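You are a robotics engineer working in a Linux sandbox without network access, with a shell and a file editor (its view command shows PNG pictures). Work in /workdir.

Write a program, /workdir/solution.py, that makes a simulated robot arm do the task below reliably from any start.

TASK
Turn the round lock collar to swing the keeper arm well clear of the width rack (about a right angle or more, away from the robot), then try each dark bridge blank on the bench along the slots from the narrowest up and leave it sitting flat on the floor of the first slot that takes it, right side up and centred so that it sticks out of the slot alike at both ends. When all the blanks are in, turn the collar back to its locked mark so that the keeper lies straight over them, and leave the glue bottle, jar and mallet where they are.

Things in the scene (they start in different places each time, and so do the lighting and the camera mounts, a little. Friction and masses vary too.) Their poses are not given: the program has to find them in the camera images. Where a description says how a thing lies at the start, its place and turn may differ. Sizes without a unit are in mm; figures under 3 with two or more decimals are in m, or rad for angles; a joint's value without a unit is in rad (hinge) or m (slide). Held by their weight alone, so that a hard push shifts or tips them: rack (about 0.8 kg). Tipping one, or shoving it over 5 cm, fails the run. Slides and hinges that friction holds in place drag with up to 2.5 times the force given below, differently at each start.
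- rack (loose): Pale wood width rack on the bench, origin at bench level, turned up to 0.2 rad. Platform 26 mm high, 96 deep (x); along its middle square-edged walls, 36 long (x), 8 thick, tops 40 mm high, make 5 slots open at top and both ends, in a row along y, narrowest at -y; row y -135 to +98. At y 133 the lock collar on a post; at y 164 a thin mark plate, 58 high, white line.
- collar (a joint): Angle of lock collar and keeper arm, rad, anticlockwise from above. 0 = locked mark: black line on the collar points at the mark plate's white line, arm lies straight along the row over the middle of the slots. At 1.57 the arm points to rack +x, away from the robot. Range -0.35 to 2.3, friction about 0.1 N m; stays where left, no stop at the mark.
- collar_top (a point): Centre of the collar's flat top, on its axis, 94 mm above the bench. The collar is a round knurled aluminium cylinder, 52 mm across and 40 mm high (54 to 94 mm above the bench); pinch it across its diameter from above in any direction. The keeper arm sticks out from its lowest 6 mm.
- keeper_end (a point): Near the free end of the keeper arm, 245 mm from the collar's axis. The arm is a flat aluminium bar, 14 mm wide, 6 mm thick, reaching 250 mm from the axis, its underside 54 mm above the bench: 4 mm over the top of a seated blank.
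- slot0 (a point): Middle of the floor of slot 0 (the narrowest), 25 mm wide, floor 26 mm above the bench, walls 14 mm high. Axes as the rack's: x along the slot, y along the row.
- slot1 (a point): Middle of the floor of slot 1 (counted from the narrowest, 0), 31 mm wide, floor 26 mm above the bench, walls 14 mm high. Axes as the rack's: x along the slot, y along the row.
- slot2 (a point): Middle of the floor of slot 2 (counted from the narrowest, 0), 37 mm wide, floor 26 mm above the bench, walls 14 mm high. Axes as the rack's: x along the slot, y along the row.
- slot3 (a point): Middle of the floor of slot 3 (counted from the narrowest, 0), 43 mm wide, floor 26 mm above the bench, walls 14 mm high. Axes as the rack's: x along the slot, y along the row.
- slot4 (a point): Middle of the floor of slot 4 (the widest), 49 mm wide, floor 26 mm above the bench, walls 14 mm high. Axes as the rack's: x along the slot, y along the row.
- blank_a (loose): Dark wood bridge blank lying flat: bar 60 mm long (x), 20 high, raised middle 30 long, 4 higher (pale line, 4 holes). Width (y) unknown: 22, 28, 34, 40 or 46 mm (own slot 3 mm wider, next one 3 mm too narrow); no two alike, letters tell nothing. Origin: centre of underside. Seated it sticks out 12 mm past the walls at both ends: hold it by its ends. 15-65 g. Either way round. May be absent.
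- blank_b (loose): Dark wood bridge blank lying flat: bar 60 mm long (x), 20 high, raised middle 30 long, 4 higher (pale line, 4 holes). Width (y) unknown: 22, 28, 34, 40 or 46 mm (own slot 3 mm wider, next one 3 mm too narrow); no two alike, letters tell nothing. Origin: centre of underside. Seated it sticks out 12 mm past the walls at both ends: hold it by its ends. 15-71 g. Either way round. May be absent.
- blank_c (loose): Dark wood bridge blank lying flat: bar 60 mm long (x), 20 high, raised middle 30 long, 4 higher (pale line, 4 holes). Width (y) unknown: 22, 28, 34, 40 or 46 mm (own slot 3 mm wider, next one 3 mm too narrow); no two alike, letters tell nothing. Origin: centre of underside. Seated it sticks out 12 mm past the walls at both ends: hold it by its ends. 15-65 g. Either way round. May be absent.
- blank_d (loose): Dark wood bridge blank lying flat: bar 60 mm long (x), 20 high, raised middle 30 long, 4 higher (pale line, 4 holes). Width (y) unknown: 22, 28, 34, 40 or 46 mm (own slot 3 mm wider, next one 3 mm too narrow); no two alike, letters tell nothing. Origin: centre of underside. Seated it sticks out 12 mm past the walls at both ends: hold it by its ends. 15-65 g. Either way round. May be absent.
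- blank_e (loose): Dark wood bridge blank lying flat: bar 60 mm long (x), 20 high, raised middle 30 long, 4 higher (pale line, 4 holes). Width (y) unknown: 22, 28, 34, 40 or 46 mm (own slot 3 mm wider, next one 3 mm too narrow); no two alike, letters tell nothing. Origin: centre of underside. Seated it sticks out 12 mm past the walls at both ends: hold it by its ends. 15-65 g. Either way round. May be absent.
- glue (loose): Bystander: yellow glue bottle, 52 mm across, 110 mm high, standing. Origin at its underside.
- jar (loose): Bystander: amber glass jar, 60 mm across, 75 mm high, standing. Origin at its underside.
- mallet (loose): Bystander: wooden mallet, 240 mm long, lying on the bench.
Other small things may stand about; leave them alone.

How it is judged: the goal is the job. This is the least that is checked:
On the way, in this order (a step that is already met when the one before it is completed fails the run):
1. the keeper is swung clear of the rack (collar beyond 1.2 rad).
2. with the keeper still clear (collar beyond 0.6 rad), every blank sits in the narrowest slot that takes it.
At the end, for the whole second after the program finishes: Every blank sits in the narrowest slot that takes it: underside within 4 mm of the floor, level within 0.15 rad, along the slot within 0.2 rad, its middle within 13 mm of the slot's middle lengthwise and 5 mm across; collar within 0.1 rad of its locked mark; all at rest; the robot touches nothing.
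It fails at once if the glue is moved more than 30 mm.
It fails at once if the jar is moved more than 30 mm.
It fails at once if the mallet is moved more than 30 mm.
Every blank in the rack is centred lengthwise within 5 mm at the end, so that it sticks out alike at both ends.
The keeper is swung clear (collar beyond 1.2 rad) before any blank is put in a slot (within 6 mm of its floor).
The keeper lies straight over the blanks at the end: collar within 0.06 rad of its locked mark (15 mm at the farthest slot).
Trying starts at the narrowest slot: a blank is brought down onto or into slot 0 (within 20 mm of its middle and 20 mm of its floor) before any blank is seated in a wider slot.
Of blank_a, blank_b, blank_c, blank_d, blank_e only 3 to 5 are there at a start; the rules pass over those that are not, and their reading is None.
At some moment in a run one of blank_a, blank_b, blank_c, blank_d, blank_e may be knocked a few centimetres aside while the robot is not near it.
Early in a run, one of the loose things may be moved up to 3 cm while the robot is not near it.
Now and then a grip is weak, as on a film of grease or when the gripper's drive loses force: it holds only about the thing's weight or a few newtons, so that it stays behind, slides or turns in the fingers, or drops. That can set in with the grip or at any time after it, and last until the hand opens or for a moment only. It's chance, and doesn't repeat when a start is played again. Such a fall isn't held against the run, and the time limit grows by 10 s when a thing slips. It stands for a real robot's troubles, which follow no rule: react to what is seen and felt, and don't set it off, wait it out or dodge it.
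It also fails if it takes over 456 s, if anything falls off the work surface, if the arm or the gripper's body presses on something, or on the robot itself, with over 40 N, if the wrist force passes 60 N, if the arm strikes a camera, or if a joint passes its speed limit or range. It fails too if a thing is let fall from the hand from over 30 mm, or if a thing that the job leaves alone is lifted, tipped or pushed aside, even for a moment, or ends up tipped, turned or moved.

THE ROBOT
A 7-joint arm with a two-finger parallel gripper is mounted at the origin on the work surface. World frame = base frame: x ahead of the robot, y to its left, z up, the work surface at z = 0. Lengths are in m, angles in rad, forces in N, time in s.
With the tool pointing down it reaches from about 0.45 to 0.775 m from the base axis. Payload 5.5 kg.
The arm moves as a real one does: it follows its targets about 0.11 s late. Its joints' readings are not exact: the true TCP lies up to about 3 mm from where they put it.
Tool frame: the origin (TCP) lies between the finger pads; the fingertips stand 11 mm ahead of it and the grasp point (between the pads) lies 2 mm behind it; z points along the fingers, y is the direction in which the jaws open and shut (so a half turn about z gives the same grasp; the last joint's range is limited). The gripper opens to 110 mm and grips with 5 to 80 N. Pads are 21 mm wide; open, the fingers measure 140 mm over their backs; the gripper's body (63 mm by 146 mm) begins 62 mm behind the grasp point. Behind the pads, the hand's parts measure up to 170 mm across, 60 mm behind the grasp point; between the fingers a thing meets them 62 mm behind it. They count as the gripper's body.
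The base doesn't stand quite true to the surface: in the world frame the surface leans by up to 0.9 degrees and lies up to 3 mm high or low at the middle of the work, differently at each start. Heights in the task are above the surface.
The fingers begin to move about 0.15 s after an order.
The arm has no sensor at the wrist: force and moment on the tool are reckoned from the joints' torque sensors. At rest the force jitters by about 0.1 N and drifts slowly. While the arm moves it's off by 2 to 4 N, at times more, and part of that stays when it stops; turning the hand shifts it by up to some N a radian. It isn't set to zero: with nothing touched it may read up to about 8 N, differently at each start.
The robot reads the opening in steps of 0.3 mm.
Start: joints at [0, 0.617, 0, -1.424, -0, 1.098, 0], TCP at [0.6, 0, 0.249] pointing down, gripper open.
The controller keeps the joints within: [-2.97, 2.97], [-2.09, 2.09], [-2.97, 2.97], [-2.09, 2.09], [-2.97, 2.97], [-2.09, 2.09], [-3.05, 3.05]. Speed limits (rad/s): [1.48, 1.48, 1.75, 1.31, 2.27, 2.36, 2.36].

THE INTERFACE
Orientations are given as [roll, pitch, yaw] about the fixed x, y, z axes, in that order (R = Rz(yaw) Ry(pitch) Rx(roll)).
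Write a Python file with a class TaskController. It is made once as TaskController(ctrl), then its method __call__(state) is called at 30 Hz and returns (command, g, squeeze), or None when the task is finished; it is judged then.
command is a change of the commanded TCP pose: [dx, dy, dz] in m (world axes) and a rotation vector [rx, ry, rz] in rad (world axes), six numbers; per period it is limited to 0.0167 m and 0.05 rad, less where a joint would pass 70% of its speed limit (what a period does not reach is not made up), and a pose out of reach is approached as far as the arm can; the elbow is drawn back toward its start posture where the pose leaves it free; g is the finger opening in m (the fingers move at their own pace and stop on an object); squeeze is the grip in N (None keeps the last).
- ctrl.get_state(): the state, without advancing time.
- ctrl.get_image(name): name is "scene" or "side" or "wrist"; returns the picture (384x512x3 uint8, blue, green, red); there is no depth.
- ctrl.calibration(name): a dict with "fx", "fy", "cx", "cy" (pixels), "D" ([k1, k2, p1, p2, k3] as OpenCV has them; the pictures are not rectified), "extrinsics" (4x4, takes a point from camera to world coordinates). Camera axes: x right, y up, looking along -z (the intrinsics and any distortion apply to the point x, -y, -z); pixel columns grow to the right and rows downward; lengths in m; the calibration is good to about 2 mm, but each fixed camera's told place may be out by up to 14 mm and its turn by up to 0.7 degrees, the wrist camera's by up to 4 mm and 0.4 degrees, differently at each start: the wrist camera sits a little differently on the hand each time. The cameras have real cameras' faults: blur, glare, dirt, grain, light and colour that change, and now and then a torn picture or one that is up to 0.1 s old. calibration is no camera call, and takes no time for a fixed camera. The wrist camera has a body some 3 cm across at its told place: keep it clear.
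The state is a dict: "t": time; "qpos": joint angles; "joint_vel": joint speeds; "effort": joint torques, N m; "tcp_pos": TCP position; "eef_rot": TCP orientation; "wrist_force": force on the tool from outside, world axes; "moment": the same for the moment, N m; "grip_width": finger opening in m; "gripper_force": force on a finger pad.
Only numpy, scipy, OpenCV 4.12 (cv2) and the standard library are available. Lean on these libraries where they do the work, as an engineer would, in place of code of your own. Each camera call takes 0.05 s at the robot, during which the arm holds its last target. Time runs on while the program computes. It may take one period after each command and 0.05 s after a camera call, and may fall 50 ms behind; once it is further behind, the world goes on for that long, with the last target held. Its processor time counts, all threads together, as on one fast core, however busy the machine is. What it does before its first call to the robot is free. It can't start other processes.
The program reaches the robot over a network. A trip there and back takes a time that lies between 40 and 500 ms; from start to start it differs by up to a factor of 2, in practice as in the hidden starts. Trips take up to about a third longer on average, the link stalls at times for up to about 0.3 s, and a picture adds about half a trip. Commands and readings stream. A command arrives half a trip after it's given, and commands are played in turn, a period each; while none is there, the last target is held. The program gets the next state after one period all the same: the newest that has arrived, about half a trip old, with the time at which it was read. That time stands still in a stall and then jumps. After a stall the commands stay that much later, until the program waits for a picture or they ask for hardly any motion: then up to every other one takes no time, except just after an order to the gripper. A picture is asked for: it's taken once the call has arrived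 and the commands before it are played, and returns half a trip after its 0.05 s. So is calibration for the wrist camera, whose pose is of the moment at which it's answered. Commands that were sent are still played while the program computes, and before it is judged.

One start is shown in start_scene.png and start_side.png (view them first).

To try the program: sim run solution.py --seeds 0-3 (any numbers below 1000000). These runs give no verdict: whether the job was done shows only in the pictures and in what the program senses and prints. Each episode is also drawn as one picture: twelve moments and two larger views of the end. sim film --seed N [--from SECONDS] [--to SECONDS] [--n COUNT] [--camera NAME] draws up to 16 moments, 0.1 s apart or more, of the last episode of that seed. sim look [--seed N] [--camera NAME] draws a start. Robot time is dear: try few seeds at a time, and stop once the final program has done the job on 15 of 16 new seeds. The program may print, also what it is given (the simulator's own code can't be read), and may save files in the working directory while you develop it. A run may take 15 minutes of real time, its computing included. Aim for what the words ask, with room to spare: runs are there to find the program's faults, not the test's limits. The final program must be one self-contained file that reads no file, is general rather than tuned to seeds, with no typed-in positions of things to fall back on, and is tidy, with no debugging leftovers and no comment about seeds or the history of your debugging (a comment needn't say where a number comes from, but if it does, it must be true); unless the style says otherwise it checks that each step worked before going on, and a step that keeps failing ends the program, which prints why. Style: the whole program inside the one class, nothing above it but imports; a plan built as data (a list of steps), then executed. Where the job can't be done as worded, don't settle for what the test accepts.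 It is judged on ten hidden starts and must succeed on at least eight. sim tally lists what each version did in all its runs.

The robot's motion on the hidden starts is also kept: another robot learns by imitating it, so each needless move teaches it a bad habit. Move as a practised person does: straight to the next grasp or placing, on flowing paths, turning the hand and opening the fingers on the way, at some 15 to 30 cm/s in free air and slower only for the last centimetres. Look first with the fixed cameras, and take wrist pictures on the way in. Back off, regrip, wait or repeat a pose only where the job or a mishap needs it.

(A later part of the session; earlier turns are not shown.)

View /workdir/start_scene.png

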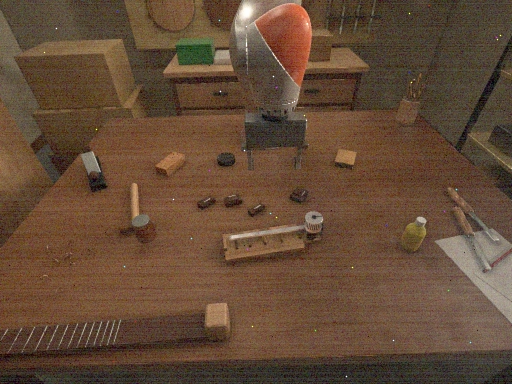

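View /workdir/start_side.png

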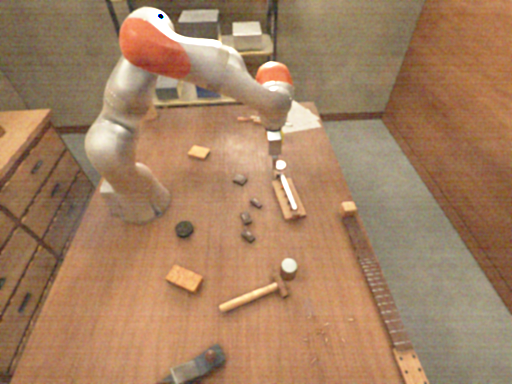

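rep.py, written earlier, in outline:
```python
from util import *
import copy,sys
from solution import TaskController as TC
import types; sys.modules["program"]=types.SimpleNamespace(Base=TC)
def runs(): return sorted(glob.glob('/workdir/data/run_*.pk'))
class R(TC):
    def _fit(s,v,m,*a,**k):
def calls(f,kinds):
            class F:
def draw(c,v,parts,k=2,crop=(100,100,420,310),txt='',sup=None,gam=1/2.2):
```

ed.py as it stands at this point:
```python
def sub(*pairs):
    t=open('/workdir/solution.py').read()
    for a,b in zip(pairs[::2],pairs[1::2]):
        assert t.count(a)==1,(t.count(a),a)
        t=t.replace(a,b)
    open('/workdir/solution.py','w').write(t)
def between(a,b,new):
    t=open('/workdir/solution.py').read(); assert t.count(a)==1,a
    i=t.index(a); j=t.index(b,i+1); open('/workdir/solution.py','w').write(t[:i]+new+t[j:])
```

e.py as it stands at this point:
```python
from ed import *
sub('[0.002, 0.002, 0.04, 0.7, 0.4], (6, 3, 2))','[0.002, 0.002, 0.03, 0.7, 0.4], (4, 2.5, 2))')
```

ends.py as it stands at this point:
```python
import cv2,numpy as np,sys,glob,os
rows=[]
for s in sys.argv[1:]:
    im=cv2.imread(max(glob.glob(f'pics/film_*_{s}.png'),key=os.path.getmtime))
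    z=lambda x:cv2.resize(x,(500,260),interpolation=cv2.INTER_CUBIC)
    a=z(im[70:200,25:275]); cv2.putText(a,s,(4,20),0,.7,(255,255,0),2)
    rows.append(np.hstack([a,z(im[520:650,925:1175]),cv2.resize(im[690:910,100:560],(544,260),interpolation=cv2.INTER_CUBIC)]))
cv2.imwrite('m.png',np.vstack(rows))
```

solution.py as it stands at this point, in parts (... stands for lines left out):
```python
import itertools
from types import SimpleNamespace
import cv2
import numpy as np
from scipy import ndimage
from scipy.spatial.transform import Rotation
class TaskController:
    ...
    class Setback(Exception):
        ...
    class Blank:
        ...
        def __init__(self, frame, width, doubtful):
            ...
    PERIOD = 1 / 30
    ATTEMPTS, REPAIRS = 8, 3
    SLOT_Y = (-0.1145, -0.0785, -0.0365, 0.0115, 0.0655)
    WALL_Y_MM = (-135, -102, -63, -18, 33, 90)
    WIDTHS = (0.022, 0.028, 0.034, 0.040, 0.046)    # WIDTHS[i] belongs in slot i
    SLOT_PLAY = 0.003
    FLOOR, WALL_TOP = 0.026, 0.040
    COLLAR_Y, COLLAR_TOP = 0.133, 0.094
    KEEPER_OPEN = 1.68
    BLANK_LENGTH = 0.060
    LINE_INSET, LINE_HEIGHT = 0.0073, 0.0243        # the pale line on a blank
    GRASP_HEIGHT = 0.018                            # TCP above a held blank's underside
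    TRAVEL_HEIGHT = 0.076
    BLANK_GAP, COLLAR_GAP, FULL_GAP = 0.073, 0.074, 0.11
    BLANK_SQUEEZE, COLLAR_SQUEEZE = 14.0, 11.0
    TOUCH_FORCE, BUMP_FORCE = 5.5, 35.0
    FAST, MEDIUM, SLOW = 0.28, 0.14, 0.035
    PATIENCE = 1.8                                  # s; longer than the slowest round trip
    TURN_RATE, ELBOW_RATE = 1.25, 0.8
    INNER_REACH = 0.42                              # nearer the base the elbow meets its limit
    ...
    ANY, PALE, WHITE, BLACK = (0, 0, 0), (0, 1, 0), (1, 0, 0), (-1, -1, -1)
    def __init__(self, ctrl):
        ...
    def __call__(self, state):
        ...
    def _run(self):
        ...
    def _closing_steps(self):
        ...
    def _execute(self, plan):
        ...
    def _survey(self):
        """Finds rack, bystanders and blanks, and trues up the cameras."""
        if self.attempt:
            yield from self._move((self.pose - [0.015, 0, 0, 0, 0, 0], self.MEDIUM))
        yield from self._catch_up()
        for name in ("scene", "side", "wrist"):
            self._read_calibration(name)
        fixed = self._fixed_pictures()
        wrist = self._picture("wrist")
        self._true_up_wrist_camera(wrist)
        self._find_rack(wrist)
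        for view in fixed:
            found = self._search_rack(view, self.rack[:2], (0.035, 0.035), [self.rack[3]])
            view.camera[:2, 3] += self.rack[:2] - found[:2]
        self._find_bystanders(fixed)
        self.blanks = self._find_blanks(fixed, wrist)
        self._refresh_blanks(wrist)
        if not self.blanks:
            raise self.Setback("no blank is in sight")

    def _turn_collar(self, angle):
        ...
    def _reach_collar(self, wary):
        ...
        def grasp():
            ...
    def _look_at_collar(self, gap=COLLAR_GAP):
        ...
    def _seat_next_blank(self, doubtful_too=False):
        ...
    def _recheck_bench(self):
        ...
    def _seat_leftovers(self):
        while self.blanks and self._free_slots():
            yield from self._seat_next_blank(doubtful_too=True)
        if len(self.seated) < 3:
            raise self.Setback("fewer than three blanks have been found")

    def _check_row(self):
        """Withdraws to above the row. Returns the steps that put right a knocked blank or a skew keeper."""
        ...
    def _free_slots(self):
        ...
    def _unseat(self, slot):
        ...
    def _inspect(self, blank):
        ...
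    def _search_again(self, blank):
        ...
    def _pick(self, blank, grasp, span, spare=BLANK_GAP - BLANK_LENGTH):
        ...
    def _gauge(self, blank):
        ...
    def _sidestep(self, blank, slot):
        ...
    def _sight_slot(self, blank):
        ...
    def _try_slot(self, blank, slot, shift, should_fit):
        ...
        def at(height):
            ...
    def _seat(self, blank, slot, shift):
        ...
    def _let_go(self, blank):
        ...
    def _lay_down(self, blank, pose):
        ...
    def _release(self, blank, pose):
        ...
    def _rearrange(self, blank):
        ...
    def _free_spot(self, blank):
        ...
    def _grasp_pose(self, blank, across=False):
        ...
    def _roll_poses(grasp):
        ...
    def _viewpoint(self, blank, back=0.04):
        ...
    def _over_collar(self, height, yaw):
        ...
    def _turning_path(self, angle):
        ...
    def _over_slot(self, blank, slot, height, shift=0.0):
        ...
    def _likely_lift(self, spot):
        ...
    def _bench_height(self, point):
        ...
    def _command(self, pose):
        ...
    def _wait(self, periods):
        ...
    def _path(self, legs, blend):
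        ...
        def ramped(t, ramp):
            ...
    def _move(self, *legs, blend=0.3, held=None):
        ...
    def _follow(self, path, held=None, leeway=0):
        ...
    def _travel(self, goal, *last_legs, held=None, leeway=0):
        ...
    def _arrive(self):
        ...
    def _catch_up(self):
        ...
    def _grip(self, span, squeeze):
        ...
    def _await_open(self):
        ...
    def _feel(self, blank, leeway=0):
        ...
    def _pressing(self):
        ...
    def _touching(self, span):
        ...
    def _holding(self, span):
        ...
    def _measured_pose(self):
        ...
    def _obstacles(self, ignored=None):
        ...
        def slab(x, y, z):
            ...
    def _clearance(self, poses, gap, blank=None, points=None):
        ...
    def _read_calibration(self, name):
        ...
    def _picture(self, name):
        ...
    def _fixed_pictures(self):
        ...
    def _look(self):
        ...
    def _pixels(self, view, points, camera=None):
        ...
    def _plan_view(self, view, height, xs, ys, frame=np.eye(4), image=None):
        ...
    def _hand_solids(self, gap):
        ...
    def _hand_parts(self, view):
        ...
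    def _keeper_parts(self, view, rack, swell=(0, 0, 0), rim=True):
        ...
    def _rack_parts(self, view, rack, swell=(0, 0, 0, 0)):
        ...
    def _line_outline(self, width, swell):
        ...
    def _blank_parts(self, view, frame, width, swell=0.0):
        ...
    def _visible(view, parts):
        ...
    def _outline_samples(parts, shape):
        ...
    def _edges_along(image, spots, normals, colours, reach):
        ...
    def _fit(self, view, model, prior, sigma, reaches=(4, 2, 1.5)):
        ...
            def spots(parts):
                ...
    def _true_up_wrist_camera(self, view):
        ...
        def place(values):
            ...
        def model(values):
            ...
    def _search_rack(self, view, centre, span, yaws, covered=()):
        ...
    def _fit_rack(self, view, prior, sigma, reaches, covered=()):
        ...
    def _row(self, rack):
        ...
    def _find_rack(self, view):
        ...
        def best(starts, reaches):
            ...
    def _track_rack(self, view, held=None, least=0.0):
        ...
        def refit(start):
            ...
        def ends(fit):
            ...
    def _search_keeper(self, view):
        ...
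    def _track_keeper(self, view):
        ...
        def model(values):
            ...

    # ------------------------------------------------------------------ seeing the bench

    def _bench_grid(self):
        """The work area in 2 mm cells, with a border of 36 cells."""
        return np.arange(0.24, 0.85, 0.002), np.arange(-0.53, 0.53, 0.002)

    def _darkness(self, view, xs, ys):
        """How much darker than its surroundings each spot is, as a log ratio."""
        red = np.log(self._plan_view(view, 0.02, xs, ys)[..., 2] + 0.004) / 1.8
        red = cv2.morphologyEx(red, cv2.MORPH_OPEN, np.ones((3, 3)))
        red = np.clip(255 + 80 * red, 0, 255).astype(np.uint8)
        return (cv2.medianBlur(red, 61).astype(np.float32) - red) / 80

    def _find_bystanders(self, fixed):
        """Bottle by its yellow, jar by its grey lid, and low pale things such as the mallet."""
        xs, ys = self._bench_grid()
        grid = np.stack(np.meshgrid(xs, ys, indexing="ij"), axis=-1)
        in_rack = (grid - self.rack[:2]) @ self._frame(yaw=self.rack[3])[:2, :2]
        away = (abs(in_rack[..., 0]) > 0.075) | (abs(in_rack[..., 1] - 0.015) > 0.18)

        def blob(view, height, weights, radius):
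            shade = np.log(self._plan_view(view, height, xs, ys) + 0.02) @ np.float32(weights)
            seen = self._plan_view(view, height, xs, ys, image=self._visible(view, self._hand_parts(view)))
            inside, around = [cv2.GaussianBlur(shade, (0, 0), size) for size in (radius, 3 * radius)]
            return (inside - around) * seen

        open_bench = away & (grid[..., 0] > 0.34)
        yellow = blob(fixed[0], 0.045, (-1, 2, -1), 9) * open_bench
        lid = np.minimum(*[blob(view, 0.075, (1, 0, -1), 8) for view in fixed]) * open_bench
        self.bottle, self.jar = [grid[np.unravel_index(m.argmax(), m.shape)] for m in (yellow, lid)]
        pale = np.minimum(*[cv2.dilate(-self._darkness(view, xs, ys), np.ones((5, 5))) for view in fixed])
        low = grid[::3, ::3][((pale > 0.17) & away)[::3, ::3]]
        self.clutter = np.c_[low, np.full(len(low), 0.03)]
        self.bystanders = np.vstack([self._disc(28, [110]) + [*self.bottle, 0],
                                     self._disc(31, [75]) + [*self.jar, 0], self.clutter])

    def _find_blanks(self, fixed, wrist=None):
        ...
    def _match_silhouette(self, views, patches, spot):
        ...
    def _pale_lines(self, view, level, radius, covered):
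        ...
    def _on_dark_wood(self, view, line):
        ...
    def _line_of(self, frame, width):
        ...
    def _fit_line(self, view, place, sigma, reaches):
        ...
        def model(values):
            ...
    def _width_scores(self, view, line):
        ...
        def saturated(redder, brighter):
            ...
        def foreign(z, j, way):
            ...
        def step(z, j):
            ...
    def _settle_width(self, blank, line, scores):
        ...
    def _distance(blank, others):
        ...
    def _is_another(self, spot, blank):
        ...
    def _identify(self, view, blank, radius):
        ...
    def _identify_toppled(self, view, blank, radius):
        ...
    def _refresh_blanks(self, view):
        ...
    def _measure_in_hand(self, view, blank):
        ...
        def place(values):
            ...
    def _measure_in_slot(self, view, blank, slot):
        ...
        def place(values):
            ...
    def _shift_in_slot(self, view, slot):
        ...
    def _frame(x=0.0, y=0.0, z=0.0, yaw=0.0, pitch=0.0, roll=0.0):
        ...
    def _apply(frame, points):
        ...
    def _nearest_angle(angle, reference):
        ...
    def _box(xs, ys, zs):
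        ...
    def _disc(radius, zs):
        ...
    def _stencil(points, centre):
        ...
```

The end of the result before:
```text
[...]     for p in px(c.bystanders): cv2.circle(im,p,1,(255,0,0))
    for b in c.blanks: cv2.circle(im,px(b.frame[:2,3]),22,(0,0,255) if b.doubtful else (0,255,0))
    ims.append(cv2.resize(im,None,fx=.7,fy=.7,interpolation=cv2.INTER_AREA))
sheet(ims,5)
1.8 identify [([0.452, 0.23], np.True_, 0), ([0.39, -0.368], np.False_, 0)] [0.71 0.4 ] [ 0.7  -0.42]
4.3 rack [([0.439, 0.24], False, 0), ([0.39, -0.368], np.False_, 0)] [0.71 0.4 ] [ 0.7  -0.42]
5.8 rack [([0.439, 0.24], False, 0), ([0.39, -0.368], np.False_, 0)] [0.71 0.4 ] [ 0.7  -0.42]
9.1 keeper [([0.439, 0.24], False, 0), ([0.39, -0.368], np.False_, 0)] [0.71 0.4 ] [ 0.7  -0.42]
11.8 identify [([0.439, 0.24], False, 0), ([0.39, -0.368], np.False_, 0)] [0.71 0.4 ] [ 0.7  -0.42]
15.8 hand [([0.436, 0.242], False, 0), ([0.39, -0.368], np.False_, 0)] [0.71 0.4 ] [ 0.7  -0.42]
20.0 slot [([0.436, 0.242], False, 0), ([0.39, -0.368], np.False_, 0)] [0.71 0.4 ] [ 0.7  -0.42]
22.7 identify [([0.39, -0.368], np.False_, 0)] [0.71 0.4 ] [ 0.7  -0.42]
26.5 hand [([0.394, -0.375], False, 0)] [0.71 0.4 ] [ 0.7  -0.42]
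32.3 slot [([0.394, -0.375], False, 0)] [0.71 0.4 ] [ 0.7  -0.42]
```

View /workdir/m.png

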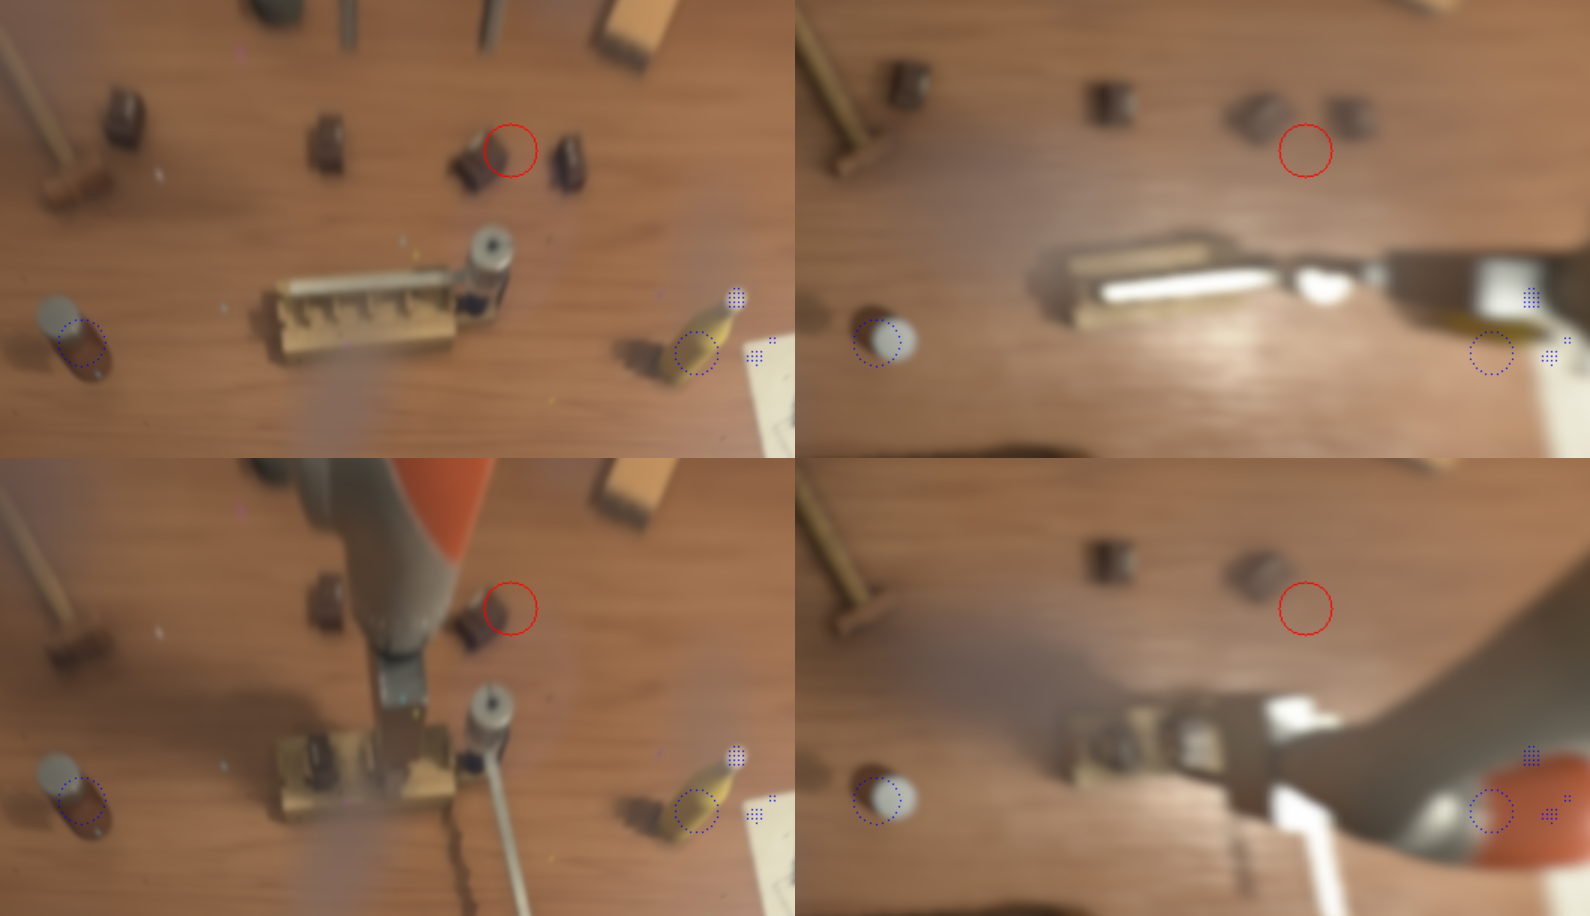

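```bash
cd /workdir && ls sv s300 s302 data | head -80 | tr '\n' ' '; cat sv.py; cat > t57.py <<'E'
from rep import *
def items():
    seen=set()
    for f in sorted(glob.glob('data/run*.pk')+glob.glob('r[34]/*.pk')+glob.glob('s30*/*.pk')+glob.glob('sv/*.pk')):
        rec,log,cams=pickle.load(open(f,'rb'))
        key=tuple(np.round(cams['scene'].place[2,:].ravel(),3))
        if key in seen: continue
        seen.add(key); yield f,rec,cams
def make(rec,cams,K=TC):
    class F:
        get_state=staticmethod(lambda:rec[2]['state']); get_image=staticmethod(lambda n:[r['raw'] for r in rec if r['name']==n][0])
    c=K(F); c.cameras=copy.deepcopy(cams); c._read_calibration=lambda n:None; c._true_up_wrist_camera=lambda v:None; return c
if __name__=='__main__':
  P=[]
  for f,rec,cams in items():
    P.append(np.r_[cams['scene'].place[:3,3],cams['side'].place[:3,3]]*1e3); print(f,P[-1].round())
E
python3 t57.py
```

```text
data: probe2.pk run_1799227924.55.pk start_1799220760.749.pk start_1799220761.153.pk start_1799220813.379.pk start_1799220813.507.pk start_1799220814.064.pk start_1799220814.084.pk start_1799220816.860.pk start_1799220817.591.pk start_1799220817.881.pk start_1799220817.932.pk start_1799220821.099.pk start_1799220821.339.pk start_1799220821.460.pk start_1799220821.872.pk start_1799220824.501.pk start_1799220824.720.pk  s300: run_1799225310.31.pk run_1799225372.91.pk  s302: run_1799225221.18.pk  sv: run_1799225833.21.pk run_1799225833.30.pk run_1799225833.36.pk run_1799225833.41.pk run_1799225837.28.pk run_1799225837.37.pk run_1799225837.58.pk run_1799225837.59.pk run_1799225841.46.pk run_1799225841.57.pk run_1799225841.90.pk run_1799225841.96.pk run_1799225845.77.pk run_1799225845.85.pk run_1799225845.87.pk run_1799225845.94.pk run_1799225849.93.pk run_1799225850.00.pk run_1799225850.09.pk run_1799225854.04.pk run_1799225854.12.pk run_1799225854.18.pk run_1799225857.75.pk run_1799225859.95.pk Dev=TaskController
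class TaskController(Dev):
    def _run(s):
        yield from s._execute([("survey",s._survey,())])
        print(len(s.blanks),[int(s._clearance([s._grasp_pose(b)],.073,b)[0]*1e3) for b in s.blanks]); s.snap('rack')
data/run_1799227924.55.pk [1196.  -46.  648.  465. -796.  939.]
r3/run_1799222938.25.pk [1218.  -65.  695.  492. -832.  920.]
r3/run_1799222959.97.pk [1200.  -73.  638.  498. -792.  940.]
r3/run_1799222976.15.pk [1218.  -61.  672.  468. -824.  954.]
r3/run_1799223216.26.pk [1199.  -85.  654.  463. -843.  941.]
r3/run_1799223217.75.pk [1221.  -52.  644.  504. -808.  969.]
r3/run_1799223231.95.pk [1212.  -69.  674.  469. -829.  938.]
r3/run_1799223270.48.pk [1215.  -48.  654.  515. -800.  947.]
r3/run_1799223561.15.pk [1210.  -60.  679.  485. -831.  944.]
r3/run_1799223565.61.pk [1217.  -65.  672.  474. -814.  947.]
r3/run_1799223566.24.pk [1186.  -38.  688.  469. -804.  968.]
r3/run_1799223866.58.pk [1204.  -59.  680.  450. -787.  922.]
r3/run_1799223891.23.pk [1230.  -56.  672.  479. -824.  960.]
r3/run_1799223990.64.pk [1239.  -37.  676.  514. -838.  959.]
r3/run_1799224032.91.pk [1195.  -88.  654.  480. -819.  945.]
r3/run_1799224044.38.pk [1193.  -29.  672.  484. -824.  976.]
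r3/run_1799224047.26.pk [1209.  -60.  669.  515. -826.  966.]
r3/run_1799224138.10.pk [1217.  -72.  687.  499. -774.  947.]
r3/run_1799224152.03.pk [1203.  -61.  699.  463. -816.  944.]
r3/run_1799224163.30.pk [1220.  -38.  672.  491. -822.  956.]
r3/run_1799224174.92.pk [1206.  -49.  670.  475. -817.  966.]
r3/run_1799224524.00.pk [1242.  -60.  670.  509. -788.  936.]
r3/run_1799224663.58.pk [1199.  -62.  703.  457. -830.  930.]
r3/run_1799225018.57.pk [1209.  -78.  681.  488. -840.  943.]
r3/run_1799225031.22.pk [1205.  -71.  662.  471. -815.  949.]
r3/run_1799226303.08.pk [1193.  -48.  663.  465. -791.  943.]
r3/run_1799226305.94.pk [1222.  -52.  676.  495. -796.  922.]
r3/run_1799226916.00.pk [1205.  -58.  687.  464. -810.  951.]
r4/run_1799227218.64.pk [1231.  -49.  684.  480. -824.  936.]
r4/run_1799227231.90.pk [1231.  -57.  640.  493. -820.  932.]
r4/run_1799227234.70.pk [1220.  -45.  664.  459. -833.  925.]
s300/run_1799225310.31.pk [1220.  -64.  681.  478. -843.  962.]
s302/run_1799225221.18.pk [1178.  -55.  661.  482. -815.  942.]
sv/run_1799225833.21.pk [1226.  -46.  669.  490. -816.  943.]
sv/run_1799225833.30.pk [1201.  -47.  643.  494. -815.  970.]
sv/run_1799225833.36.pk [1242.  -46.  670.  461. -834.  972.]
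sv/run_1799225833.41.pk [1212.  -53.  664.  476. -818.  972.]
sv/run_1799225837.28.pk [1213.  -62.  674.  498. -853.  967.]
sv/run_1799225837.37.pk [1173.  -45.  666.  454. -808.  929.]
sv/run_1799225837.58.pk [1208.  -45.  656.  494. -805.  964.]
sv/run_1799225837.59.pk [1202.  -68.  666.  483. -805.  933.]
sv/run_1799225841.46.pk [1219.  -38.  673.  447. -807.  963.]
sv/run_1799225841.57.pk [1208.  -79.  676.  472. -870.  946.]
sv/run_1799225841.90.pk [1234.  -73.  662.  475. -811.  951.]
sv/run_1799225841.96.pk [1206.  -73.  688.  472. -821.  936.]
sv/run_1799225845.77.pk [1234.  -51.  660.  503. -802.  924.]
sv/run_1799225845.85.pk [1201.  -50.  697.  476. -793.  954.]
sv/run_1799225845.87.pk [1204.  -67.  689.  491. -819.  933.]
sv/run_1799225845.94.pk [1241.  -59.  683.  476. -832.  969.]
sv/run_1799225849.93.pk [1229.  -35.  652.  480. -825.  944.]
sv/run_1799225850.00.pk [1206.  -75.  649.  498. -827.  928.]
sv/run_1799225850.09.pk [1238.  -36.  676.  512. -827.  979.]
sv/run_1799225854.04.pk [1221.  -76.  681.  480. -830.  945.]
sv/run_1799225854.12.pk [1188.  -41.  676.  486. -792.  928.]
sv/run_1799225854.18.pk [1197.  -44.  664.  468. -816.  968.]
```

```bash
cd /workdir && cat > t58.py <<'E'
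from t57 import *
ims=[]
for n,(f,rec,cams) in enumerate(items()):
    c=make(rec,cams); fixed=c._fixed_pictures(); w=c._picture('wrist'); c._find_rack(w)
    xs,ys=c._bench_grid(); L=[]
    for v in fixed:
        seen=c._plan_view(v,.02,xs,ys,image=c._visible(v,c._hand_parts(v)+c._rack_parts(v,c.rack)))
        L.append(cv2.GaussianBlur(np.clip(c._darkness(v,xs,ys),0,.7)*seen,(0,0),2))
    m=cv2.matchTemplate(L[0],L[1][36:-36,36:-36],cv2.TM_CCORR); _,val,_,(j,i)=cv2.minMaxLoc(m)
    d=np.array([i-36,j-36])*2
    if np.hypot(*d)>12:
        print(f,d,c.rack[:4]*1e3)
        row=[]
        for v in fixed:
            row.append(draw(c,v,c._rack_parts(v,c.rack),k=3,crop=tuple(np.r_[c._pixels(v,c.rack[:3])-[70,50],c._pixels(v,c.rack[:3])+[70,50]].astype(int)+0),txt=f[-12:]))
        ims+=[cv2.resize(r,(420,300)) for r in row]
    else: print('  ',d,end='')
sheet(ims,4)
E
python3 t58.py
```

View /workdir/m.png

```text
data/run_1799227924.55.pk [62 20] [656.43 -25.69   4.06 114.52]
r3/run_1799222938.25.pk [10 14] [ 678.88  -95.19    1.54 -197.98]
r3/run_1799222959.97.pk [16 10] [638.66  60.08  -0.06 178.03]
r3/run_1799222976.15.pk [22 18] [ 650.21   84.45    2.41 -166.48]
r3/run_1799223216.26.pk [18 14] [ 676.37    4.23    3.39 -109.06]
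r3/run_1799223217.75.pk [20 16] [593.13 -61.77  -0.16 112.64]
r3/run_1799223231.95.pk [16  8] [698.04  -3.44   0.08 -88.04]
r3/run_1799223270.48.pk [18 10] [685.59  49.39  -0.95 108.61]
r3/run_1799223561.15.pk [14 10] [588.63 -27.07   2.51 -54.26]
r3/run_1799223565.61.pk [20 18] [685.85 104.82   1.83 140.59]
r3/run_1799223566.24.pk [16 18] [ 626.6   102.4     2.01 -130.71]
r3/run_1799223866.58.pk [18 20] [565.76  87.28   1.58  32.22]
r3/run_1799223891.23.pk [28 12] [691.93 -45.16  -0.38 -96.31]
r3/run_1799223990.64.pk [18 16] [ 653.04   -0.28    2.87 -170.29]
r3/run_1799224032.91.pk [24 22] [ 627.89   80.77    0.81 -183.94]
r3/run_1799224044.38.pk [20  8] [ 566.7  -116.07   -0.53 -189.94]
r3/run_1799224047.26.pk [14 10] [ 682.57 -101.76   -0.97 -144.96]
r3/run_1799224138.10.pk [ 10 -14] [ 569.14   67.44    2.36 -168.16]
r3/run_1799224152.03.pk [20 18] [596.22 -87.02   2.09   6.01]
r3/run_1799224163.30.pk [16 12] [698.35  17.03  -1.42  61.64]
r3/run_1799224174.92.pk [20 14] [ 653.98  -17.36    4.3  -158.91]
r3/run_1799224524.00.pk [14 10] [ 632.9    47.99   -0.46 -184.64]
r3/run_1799224663.58.pk [24  8] [ 648.24    0.87    4.44 -127.9 ]
r3/run_1799225018.57.pk [12  4] [ 677.75  -85.23    0.89 -129.58]
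r3/run_1799225031.22.pk [16 10] [ 594.03  -47.81    2.03 -108.33]
r3/run_1799226303.08.pk [20 14] [644.01  31.86   2.39 -83.09]
r3/run_1799226305.94.pk [16  8] [555.25  90.78  -0.05  12.37]
r3/run_1799226916.00.pk [20 12] [620.44   9.39   2.97 -70.69]
r4/run_1799227218.64.pk [14 18] [ 582.37  -18.52   -0.35 -134.45]
r4/run_1799227231.90.pk [22 14] [674.68  13.63   1.72  50.1 ]
r4/run_1799227234.70.pk [22 20] [676.44 -16.43  -0.3  -29.95]
s300/run_1799225310.31.pk [18 14] [634.48 -39.39   0.73 -99.57]
s302/run_1799225221.18.pk [20 12] [648.96  -0.11   1.92  22.61]
sv/run_1799225833.21.pk [26 26] [654.85  93.71   2.41 141.89]
sv/run_1799225833.30.pk [20 18] [594.79 -30.19  -0.26 152.92]
sv/run_1799225833.36.pk [22 18] [ 682.57 -109.26    2.36  -51.48]
sv/run_1799225833.41.pk [18 12] [667.37  48.68   3.14 -78.13]
sv/run_1799225837.28.pk [18 14] [689.61 -76.36   0.27  -7.13]
sv/run_1799225837.37.pk [26 18] [658.05  35.44   1.78  19.73]
sv/run_1799225837.58.pk [18  2] [637.98 -34.47   0.48  -2.44]
sv/run_1799225837.59.pk [20 10] [590.49   3.4   -0.07 154.71]
sv/run_1799225841.46.pk [22 18] [625.67  58.33   1.49 145.38]
sv/run_1799225841.57.pk [18 14] [ 675.09  -34.25   -1.64 -193.51]
sv/run_1799225841.90.pk [16 12] [637.03 -14.86   0.11 100.99]
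sv/run_1799225841.96.pk [14 10] [645.81  95.74   4.07 -17.93]
sv/run_1799225845.77.pk [16 10] [ 691.57  -25.86   -2.24 -161.01]
sv/run_1799225845.85.pk [14  8] [ 655.68  -13.42    3.15 -171.12]
sv/run_1799225845.87.pk [12 16] [588.91  -0.15   2.14  19.13]
sv/run_1799225845.94.pk [18 18] [676.11 -59.88   1.5    4.29]
sv/run_1799225849.93.pk [16 18] [643.17 -16.62   1.13  28.25]
sv/run_1799225850.00.pk [22 14] [ 624.04   31.45    1.63 -139.61]
sv/run_1799225850.09.pk [18 14] [684.62  71.87   0.14 -47.06]
sv/run_1799225854.04.pk [14 14] [ 553.85 -133.22    1.61  136.61]
sv/run_1799225854.12.pk [18 16] [ 591.23  116.07   -2.72 -105.2 ]
sv/run_1799225854.18.pk [14 18] [644.24  99.83  -0.73 -36.04]
```

```text
read_image /workdir/m.png failed: ret.returncode=1, ret.stderr=b'convert: the picture is 1680x8400 pixels; each side may be at most 4096\n'
```

```bash
cd /workdir && cp solution.py prev.py; cat > e.py <<'E'
from ed import *
sub('''        for view in fixed:
            found = self._search_rack(view, self.rack[:2], (0.035, 0.035), [self.rack[3]])
            view.camera[:2, 3] += self.rack[:2] - found[:2]
''','''        self._true_up_fixed_cameras(fixed)
''',
'''    def _darkness(self, view, xs, ys):
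        """How much darker than its surroundings each spot is, as a log ratio."""
        red = np.log(self._plan_view(view, 0.02, xs, ys)[..., 2] + 0.004) / 1.8
''','''    def _darkness(self, view, xs, ys, height=0.02):
        """How much darker than its surroundings each spot is, as a log ratio."""
        red = np.log(self._plan_view(view, height, xs, ys)[..., 2] + 0.004) / 1.8
''',
'''    def _find_bystanders(self''','''    def _true_up_fixed_cameras(self, fixed):
        """Aligns the scene camera on the rack, and the side camera on the dark patches that both show."""
        scene, side = fixed
        found = self._search_rack(scene, self.rack[:2], (0.035, 0.035), [self.rack[3]])
        scene.camera[:2, 3] += self.rack[:2] - found[:2]
        xs, ys = self._bench_grid()
        layers, reach = [], 25
        for view in fixed:
            visible = self._visible(view, self._hand_parts(view) + self._rack_parts(view, self.rack))
            dark = np.clip(self._darkness(view, xs, ys, 0.006), 0, 0.7)
            dark = cv2.GaussianBlur(dark, (0, 0), 2) - cv2.GaussianBlur(dark, (0, 0), 15)
            layers.append(dark * self._plan_view(view, 0.006, xs, ys, image=visible))
        match = cv2.matchTemplate(layers[0], layers[1][reach:-reach, reach:-reach], cv2.TM_CCORR)
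        self.dbg = match
        side.camera[:2, 3] += 0.002 * (np.array(cv2.minMaxLoc(match)[3][::-1]) - reach)

    def _find_bystanders(self''')
E
python3 e.py; cat > t59.py <<'E'
from t57 import *
import prev
from scipy import ndimage
for f,rec,cams in items():
    o=[]
    for K in (prev.TaskController,TC):
        c=make(rec,cams,K); list(c._survey()); o.append(c)
    a,b=o; m=b.dbg; pk=np.sort(m[m==ndimage.maximum_filter(m,9)])[::-1]
    new=[(x.frame[:2,3].round(3).tolist(),bool(x.doubtful)) for x in b.blanks if b._distance(x,a.blanks)>.02]
    gone=[(x.frame[:2,3].round(3).tolist(),bool(x.doubtful)) for x in a.blanks if b._distance(x,b.blanks)>.02]
    print(f[-13:],((b.cameras['side'].place-a.cameras['side'].place)[:2,3]*1e3).round(),'%.2f'%(pk[1]/pk[0] if len(pk)>1 else 0),len(a.blanks),len(b.blanks),'doubt',sum(x.doubtful for x in a.blanks),sum(x.doubtful for x in b.blanks),new,gone,'MOVED %s'%(np.r_[b.bottle-a.bottle,b.jar-a.jar]*1e3) if np.abs(np.r_[a.bottle-b.bottle,a.jar-b.jar]).max()>.009 else '')
E
python3 t59.py
```

```text
9227924.55.pk [45. 41.] 0.05 3 4 doubt 2 0 [([0.426, -0.1], False), ([0.45, 0.108], False)] [([0.352, -0.414], True)] MOVED [ 0.  0. 18. 22.]
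9222938.25.pk [-3. -1.] -0.12 5 5 doubt 0 0 [] [] 
9222959.97.pk [1. 5.] -0.14 5 5 doubt 0 0 [] [] 
9222976.15.pk [7. 3.] -0.03 5 5 doubt 0 0 [] [] 
9223216.26.pk [3. 3.] -0.04 4 4 doubt 0 0 [] [] 
9223217.75.pk [5. 5.] -0.16 4 4 doubt 0 0 [] [] 
9223231.95.pk [ 3. -5.] 0.01 5 5 doubt 0 0 [] [] 
9223270.48.pk [ 3. -9.] -0.11 3 3 doubt 0 0 [] [] 
9223561.15.pk [-1. -3.] -0.15 3 3 doubt 0 0 [] [] 
9223565.61.pk [5. 7.] 0.02 3 3 doubt 0 0 [] [] 
9223566.24.pk [1. 5.] -0.22 4 4 doubt 0 0 [] [] 
9223866.58.pk [1. 7.] -0.07 5 5 doubt 0 0 [] [] 
9223891.23.pk [11.  1.] -0.06 3 3 doubt 0 0 [] [] MOVED [ 0.  0. 12.  0.]
9223990.64.pk [3. 3.] -0.08 5 5 doubt 0 0 [] [] 
9224032.91.pk [ 9. 13.] 0.01 3 3 doubt 0 0 [] [] 
9224044.38.pk [ 5. -5.] -0.13 5 5 doubt 0 0 [] [] 
9224047.26.pk [-3. -5.] -0.17 3 3 doubt 0 0 [] [] 
9224138.10.pk [-29.   3.] -0.01 3 3 doubt 0 0 [] [] MOVED [  0.   0. -12.   0.]
9224152.03.pk [7. 7.] -0.05 5 5 doubt 0 0 [] [] 
9224163.30.pk [1. 3.] -0.10 5 5 doubt 0 0 [] [] 
9224174.92.pk [5. 3.] -0.15 5 5 doubt 0 0 [] [] 
9224524.00.pk [-5. -7.] -0.10 4 4 doubt 0 0 [] [] 
9224663.58.pk [ 9. -1.] -0.08 3 3 doubt 0 0 [] [] MOVED [ 0.  0. 10. -2.]
9225018.57.pk [-5. -7.] -0.15 3 3 doubt 0 0 [] [] 
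9225031.22.pk [-1. -1.] -0.07 4 4 doubt 0 0 [] [] 
9226303.08.pk [5. 1.] -0.13 4 4 doubt 0 0 [] [] 
9226305.94.pk [-5.  3.] -0.14 4 4 doubt 1 1 [] [] 
9226916.00.pk [ 1. -1.] -0.12 5 5 doubt 0 0 [] [] 
9227218.64.pk [-5.  5.] -0.07 4 4 doubt 0 0 [] [] 
9227231.90.pk [5. 3.] -0.11 5 5 doubt 0 0 [] [] 
9227234.70.pk [9. 7.] -0.05 6 6 doubt 1 1 [] [] 
9225310.31.pk [3. 3.] -0.20 5 5 doubt 0 0 [] [] 
9225221.18.pk [5. 1.] -0.08 5 5 doubt 0 0 [] [] 
9225833.21.pk [11. 13.] -0.09 3 3 doubt 0 0 [] [] 
9225833.30.pk [1. 5.] -0.13 4 4 doubt 0 0 [] [] 
9225833.36.pk [5. 7.] -0.10 5 5 doubt 0 0 [] [] 
9225833.41.pk [ 1. -9.] -0.10 5 5 doubt 0 0 [] [] 
9225837.28.pk [1. 1.] -0.11 3 3 doubt 0 0 [] [] 
9225837.37.pk [11.  3.] -0.09 5 5 doubt 0 0 [] [] 
9225837.58.pk [5. 1.] -0.14 3 3 doubt 0 0 [] [] 
9225837.59.pk [ 3. -5.] -0.16 3 3 doubt 0 0 [] [] 
9225841.46.pk [7. 7.] -0.04 3 3 doubt 0 0 [] [] 
9225841.57.pk [1. 5.] -0.07 4 4 doubt 0 0 [] [] 
9225841.90.pk [-1.  1.] -0.23 4 4 doubt 0 0 [] [] 
9225841.96.pk [-5. -1.] -0.10 3 3 doubt 0 0 [] [] 
9225845.77.pk [ 1. -3.] -0.02 6 6 doubt 2 2 [] [] 
9225845.85.pk [ 1. -1.] -0.11 4 4 doubt 0 0 [] [] 
9225845.87.pk [-3.  1.] -0.19 3 3 doubt 0 0 [] [] 
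9225845.94.pk [-1.  5.] -0.09 3 3 doubt 0 0 [] [] 
9225849.93.pk [-1.  1.] -0.17 3 3 doubt 0 0 [] [] 
9225850.00.pk [3. 1.] -0.08 3 3 doubt 0 0 [] [] 
9225850.09.pk [ 1. -1.] -0.17 4 4 doubt 0 0 [] [] 
9225854.04.pk [-1. -1.] -0.16 3 3 doubt 0 0 [] [] 
9225854.12.pk [3. 3.] -0.06 4 4 doubt 0 0 [] [] 
9225854.18.pk [-1.  7.] -0.22 5 5 doubt 0 0 [] []
```

```bash
cd /workdir && cat > t60.py <<'E'
from t57 import *
out=[]
for f,rec,cams in items():
    c=make(rec,cams); fixed=c._fixed_pictures(); w=c._picture('wrist'); c._find_rack(w); c._true_up_fixed_cameras(fixed); c._find_bystanders(fixed)
    bl=c._find_blanks(fixed); truth=[]
    for b in copy.deepcopy(bl):
        if c._identify(w,b,.05): truth.append(b.frame[:2,3])
    for r in rec:
        for what,d in r['calls']:
            if r['state']['t']<25: truth+=[b.frame[:2,3] for b in d[3] if b.scores is not None]
    e=[min((np.hypot(*(b.frame[:2,3]-t)) for t in truth),default=1) for b in bl]; e=[round(x*1e3) for x in e if x<.07]
    s=[(c.rack[:2]-c._search_rack(v,c.rack[:2],(.035,.035),[c.rack[3]])[:2])*1e3 for v in fixed]
    print(f[-13:],e,s[1].round())
E
python3 t60.py
```

```text
9227924.55.pk [18, 14] [-11.  -1.]
9222938.25.pk [20, 4, 3, 7] [3. 1.]
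9222959.97.pk [5, 4, 2, 3, 4] [-1. -5.]
9222976.15.pk [8, 13, 10, 5] [-9. -5.]
9223216.26.pk [6, 12, 4] [-3. -3.]
9223217.75.pk [7, 5, 7] [-3. -5.]
9223231.95.pk [15, 3, 10, 8, 11] [-3.  5.]
9223270.48.pk [7, 8] [-3.  7.]
9223561.15.pk [12, 10] [1. 3.]
9223565.61.pk [6] [-5. -7.]
9223566.24.pk [13, 2, 8, 9] [-1. -5.]
9223866.58.pk [14, 11, 5] [-1. -7.]
9223891.23.pk [3] [-11.  -1.]
9223990.64.pk [3, 8, 33, 9] [-1. -1.]
9224032.91.pk [5, 8, 5] [ -9. -13.]
9224044.38.pk [16, 12, 15, 17] [-5.  5.]
9224047.26.pk [5, 7, 6] [3. 5.]
9224138.10.pk [13, 11, 4] [27. -3.]
9224152.03.pk [20, 10, 5, 2] [-7. -7.]
9224163.30.pk [3, 4, 2] [-1. -3.]
9224174.92.pk [13, 9, 6, 8, 3] [-5. -1.]
9224524.00.pk [20, 10, 9, 10] [5. 7.]
9224663.58.pk [4] [-9. -1.]
9225018.57.pk [12, 8] [5. 7.]
9225031.22.pk [11, 7, 11, 8] [1. 1.]
9226303.08.pk [12, 10, 19, 9] [-3.  5.]
9226305.94.pk [21, 11, 15, 17] [ 5. -1.]
9226916.00.pk [10, 8, 10, 10, 6] [-5.  1.]
9227218.64.pk [9, 22, 4] [ 5. -5.]
9227231.90.pk [3, 47, 7, 16, 12] [-3. -1.]
9227234.70.pk [18, 12] [-9. -7.]
9225310.31.pk [8, 6, 8, 20, 8] [-3. -3.]
9225221.18.pk [17, 9, 9] [-5. -1.]
9225833.21.pk [10, 11] [-11. -11.]
9225833.30.pk [8] [-1. -7.]
9225833.36.pk [3, 2, 7] [-5. -7.]
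9225833.41.pk [6, 4] [-1. 13.]
9225837.28.pk [6, 4] [-1. -1.]
9225837.37.pk [14, 16, 12, 15] [-9.  3.]
9225837.58.pk [6, 25, 6] [-5. -1.]
9225837.59.pk [19, 8] [-3.  3.]
9225841.46.pk [12] [-7. -7.]
9225841.57.pk [5, 6] [-1. -5.]
9225841.90.pk [24] [ 1. -1.]
9225841.96.pk [13, 10] [5. 1.]
9225845.77.pk [8, 10] [-1.  3.]
9225845.85.pk [10, 9] [-1.  1.]
9225845.87.pk [] [ 3. -1.]
9225845.94.pk [3, 6] [ 1. -5.]
9225849.93.pk [9, 5] [ 1. -1.]
9225850.00.pk [7, 5] [-3. -1.]
9225850.09.pk [9, 4, 20, 7] [-1.  1.]
9225854.04.pk [5, 7, 8] [1. 1.]
9225854.12.pk [7, 2] [-3. -3.]
9225854.18.pk [10, 8] [ 1. -7.]
```

```bash
cd /workdir && cat > e.py <<'E'
from ed import *
sub('''        self.dbg = match
''','','layers, reach = [], 25','layers, reach = [], 30',
'''        if len(self.seated) < 3:
''','''        if len(self.seated) < 3:
            view = yield from self._look_at_collar()
            self.dismissed = []
            self.blanks = self._find_blanks(self._fixed_pictures(), view)
''')
E
python3 e.py; python3 -m pyflakes solution.py; awk 'length>110{print FILENAME": "FNR}' solution.py; grep -n "dbg\|seed" solution.py; md5sum solution.py; sim run solution.py --seeds 601 | grep -v drawn; sim run solution.py --seeds 700-703 | grep -v drawn; python3 ends.py 601 700 701 702 703
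```

View /workdir/m.png

```text
2be2f51c70886382fa155568330c7fda  solution.py
seed 601: ran (64.98 s, 1.78 s of it while the program computed)
  peaks (forces smoothed over 0.04 s; joint_speed as a share of its limit): {'wrist_N': 24.37, 'joint_speed': 0.57}
  printed:
    done: slots [1, 2, 3, 4] filled, collar at -0.007 rad
1 run
seed 700: ran (119.51 s, 2.6 s of it while the program computed)
  peaks (forces smoothed over 0.04 s; joint_speed as a share of its limit): {'wrist_N': 22.64, 'joint_speed': 0.56}
  printed:
    69.4 s, withdraw and check the row: blanks off centre in slots [1, 3, 4]
    82.7 s, seat any blank left over: the blank is not where it was seen
    87.8 s, seat any blank left over: the blank is not where it was seen
    92.8 s, seat any blank left over: the blank is not where it was seen
    97.9 s, seat any blank left over: the blank is not where it was seen
    102.9 s, seat any blank left over: the blank is not where it was seen
    108.1 s, seat any blank left over: the blank is not where it was seen
    113.0 s, seat any blank left over: the blank is not where it was seen
    118.0 s, seat any blank left over: the blank is not where it was seen
    giving up: 'seat any blank left over' failed 8 times
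seed 701: ran (90.19 s, 2.24 s of it while the program computed)
  peaks (forces smoothed over 0.04 s; joint_speed as a share of its limit): {'wrist_N': 24.09, 'joint_speed': 0.57}
  printed:
    63.9 s, withdraw and check the row: blanks off centre in slots [1]
    87.5 s, withdraw and check the row: blanks off centre in slots [1]
    done: slots [0, 1, 2, 3] filled, collar at 0.005 rad
seed 702: ran (63.73 s, 1.42 s of it while the program computed)
  peaks (forces smoothed over 0.04 s; joint_speed as a share of its limit): {'wrist_N': 24.0, 'joint_speed': 0.56}
  printed:
    35.8 s, seat blank 3: the grip has gone weak
    done: slots [0, 1, 2, 3] filled, collar at -0.009 rad
seed 703: ran (60.13 s, 1.9 s of it while the program computed)
  peaks (forces smoothed over 0.04 s; joint_speed as a share of its limit): {'wrist_N': 24.02, 'joint_speed': 0.55}
  printed:
    10.4 s, swing the keeper clear: the fingers did not close on what was expected
    done: slots [0, 1, 4] filled, collar at 0.003 rad
4 run
```

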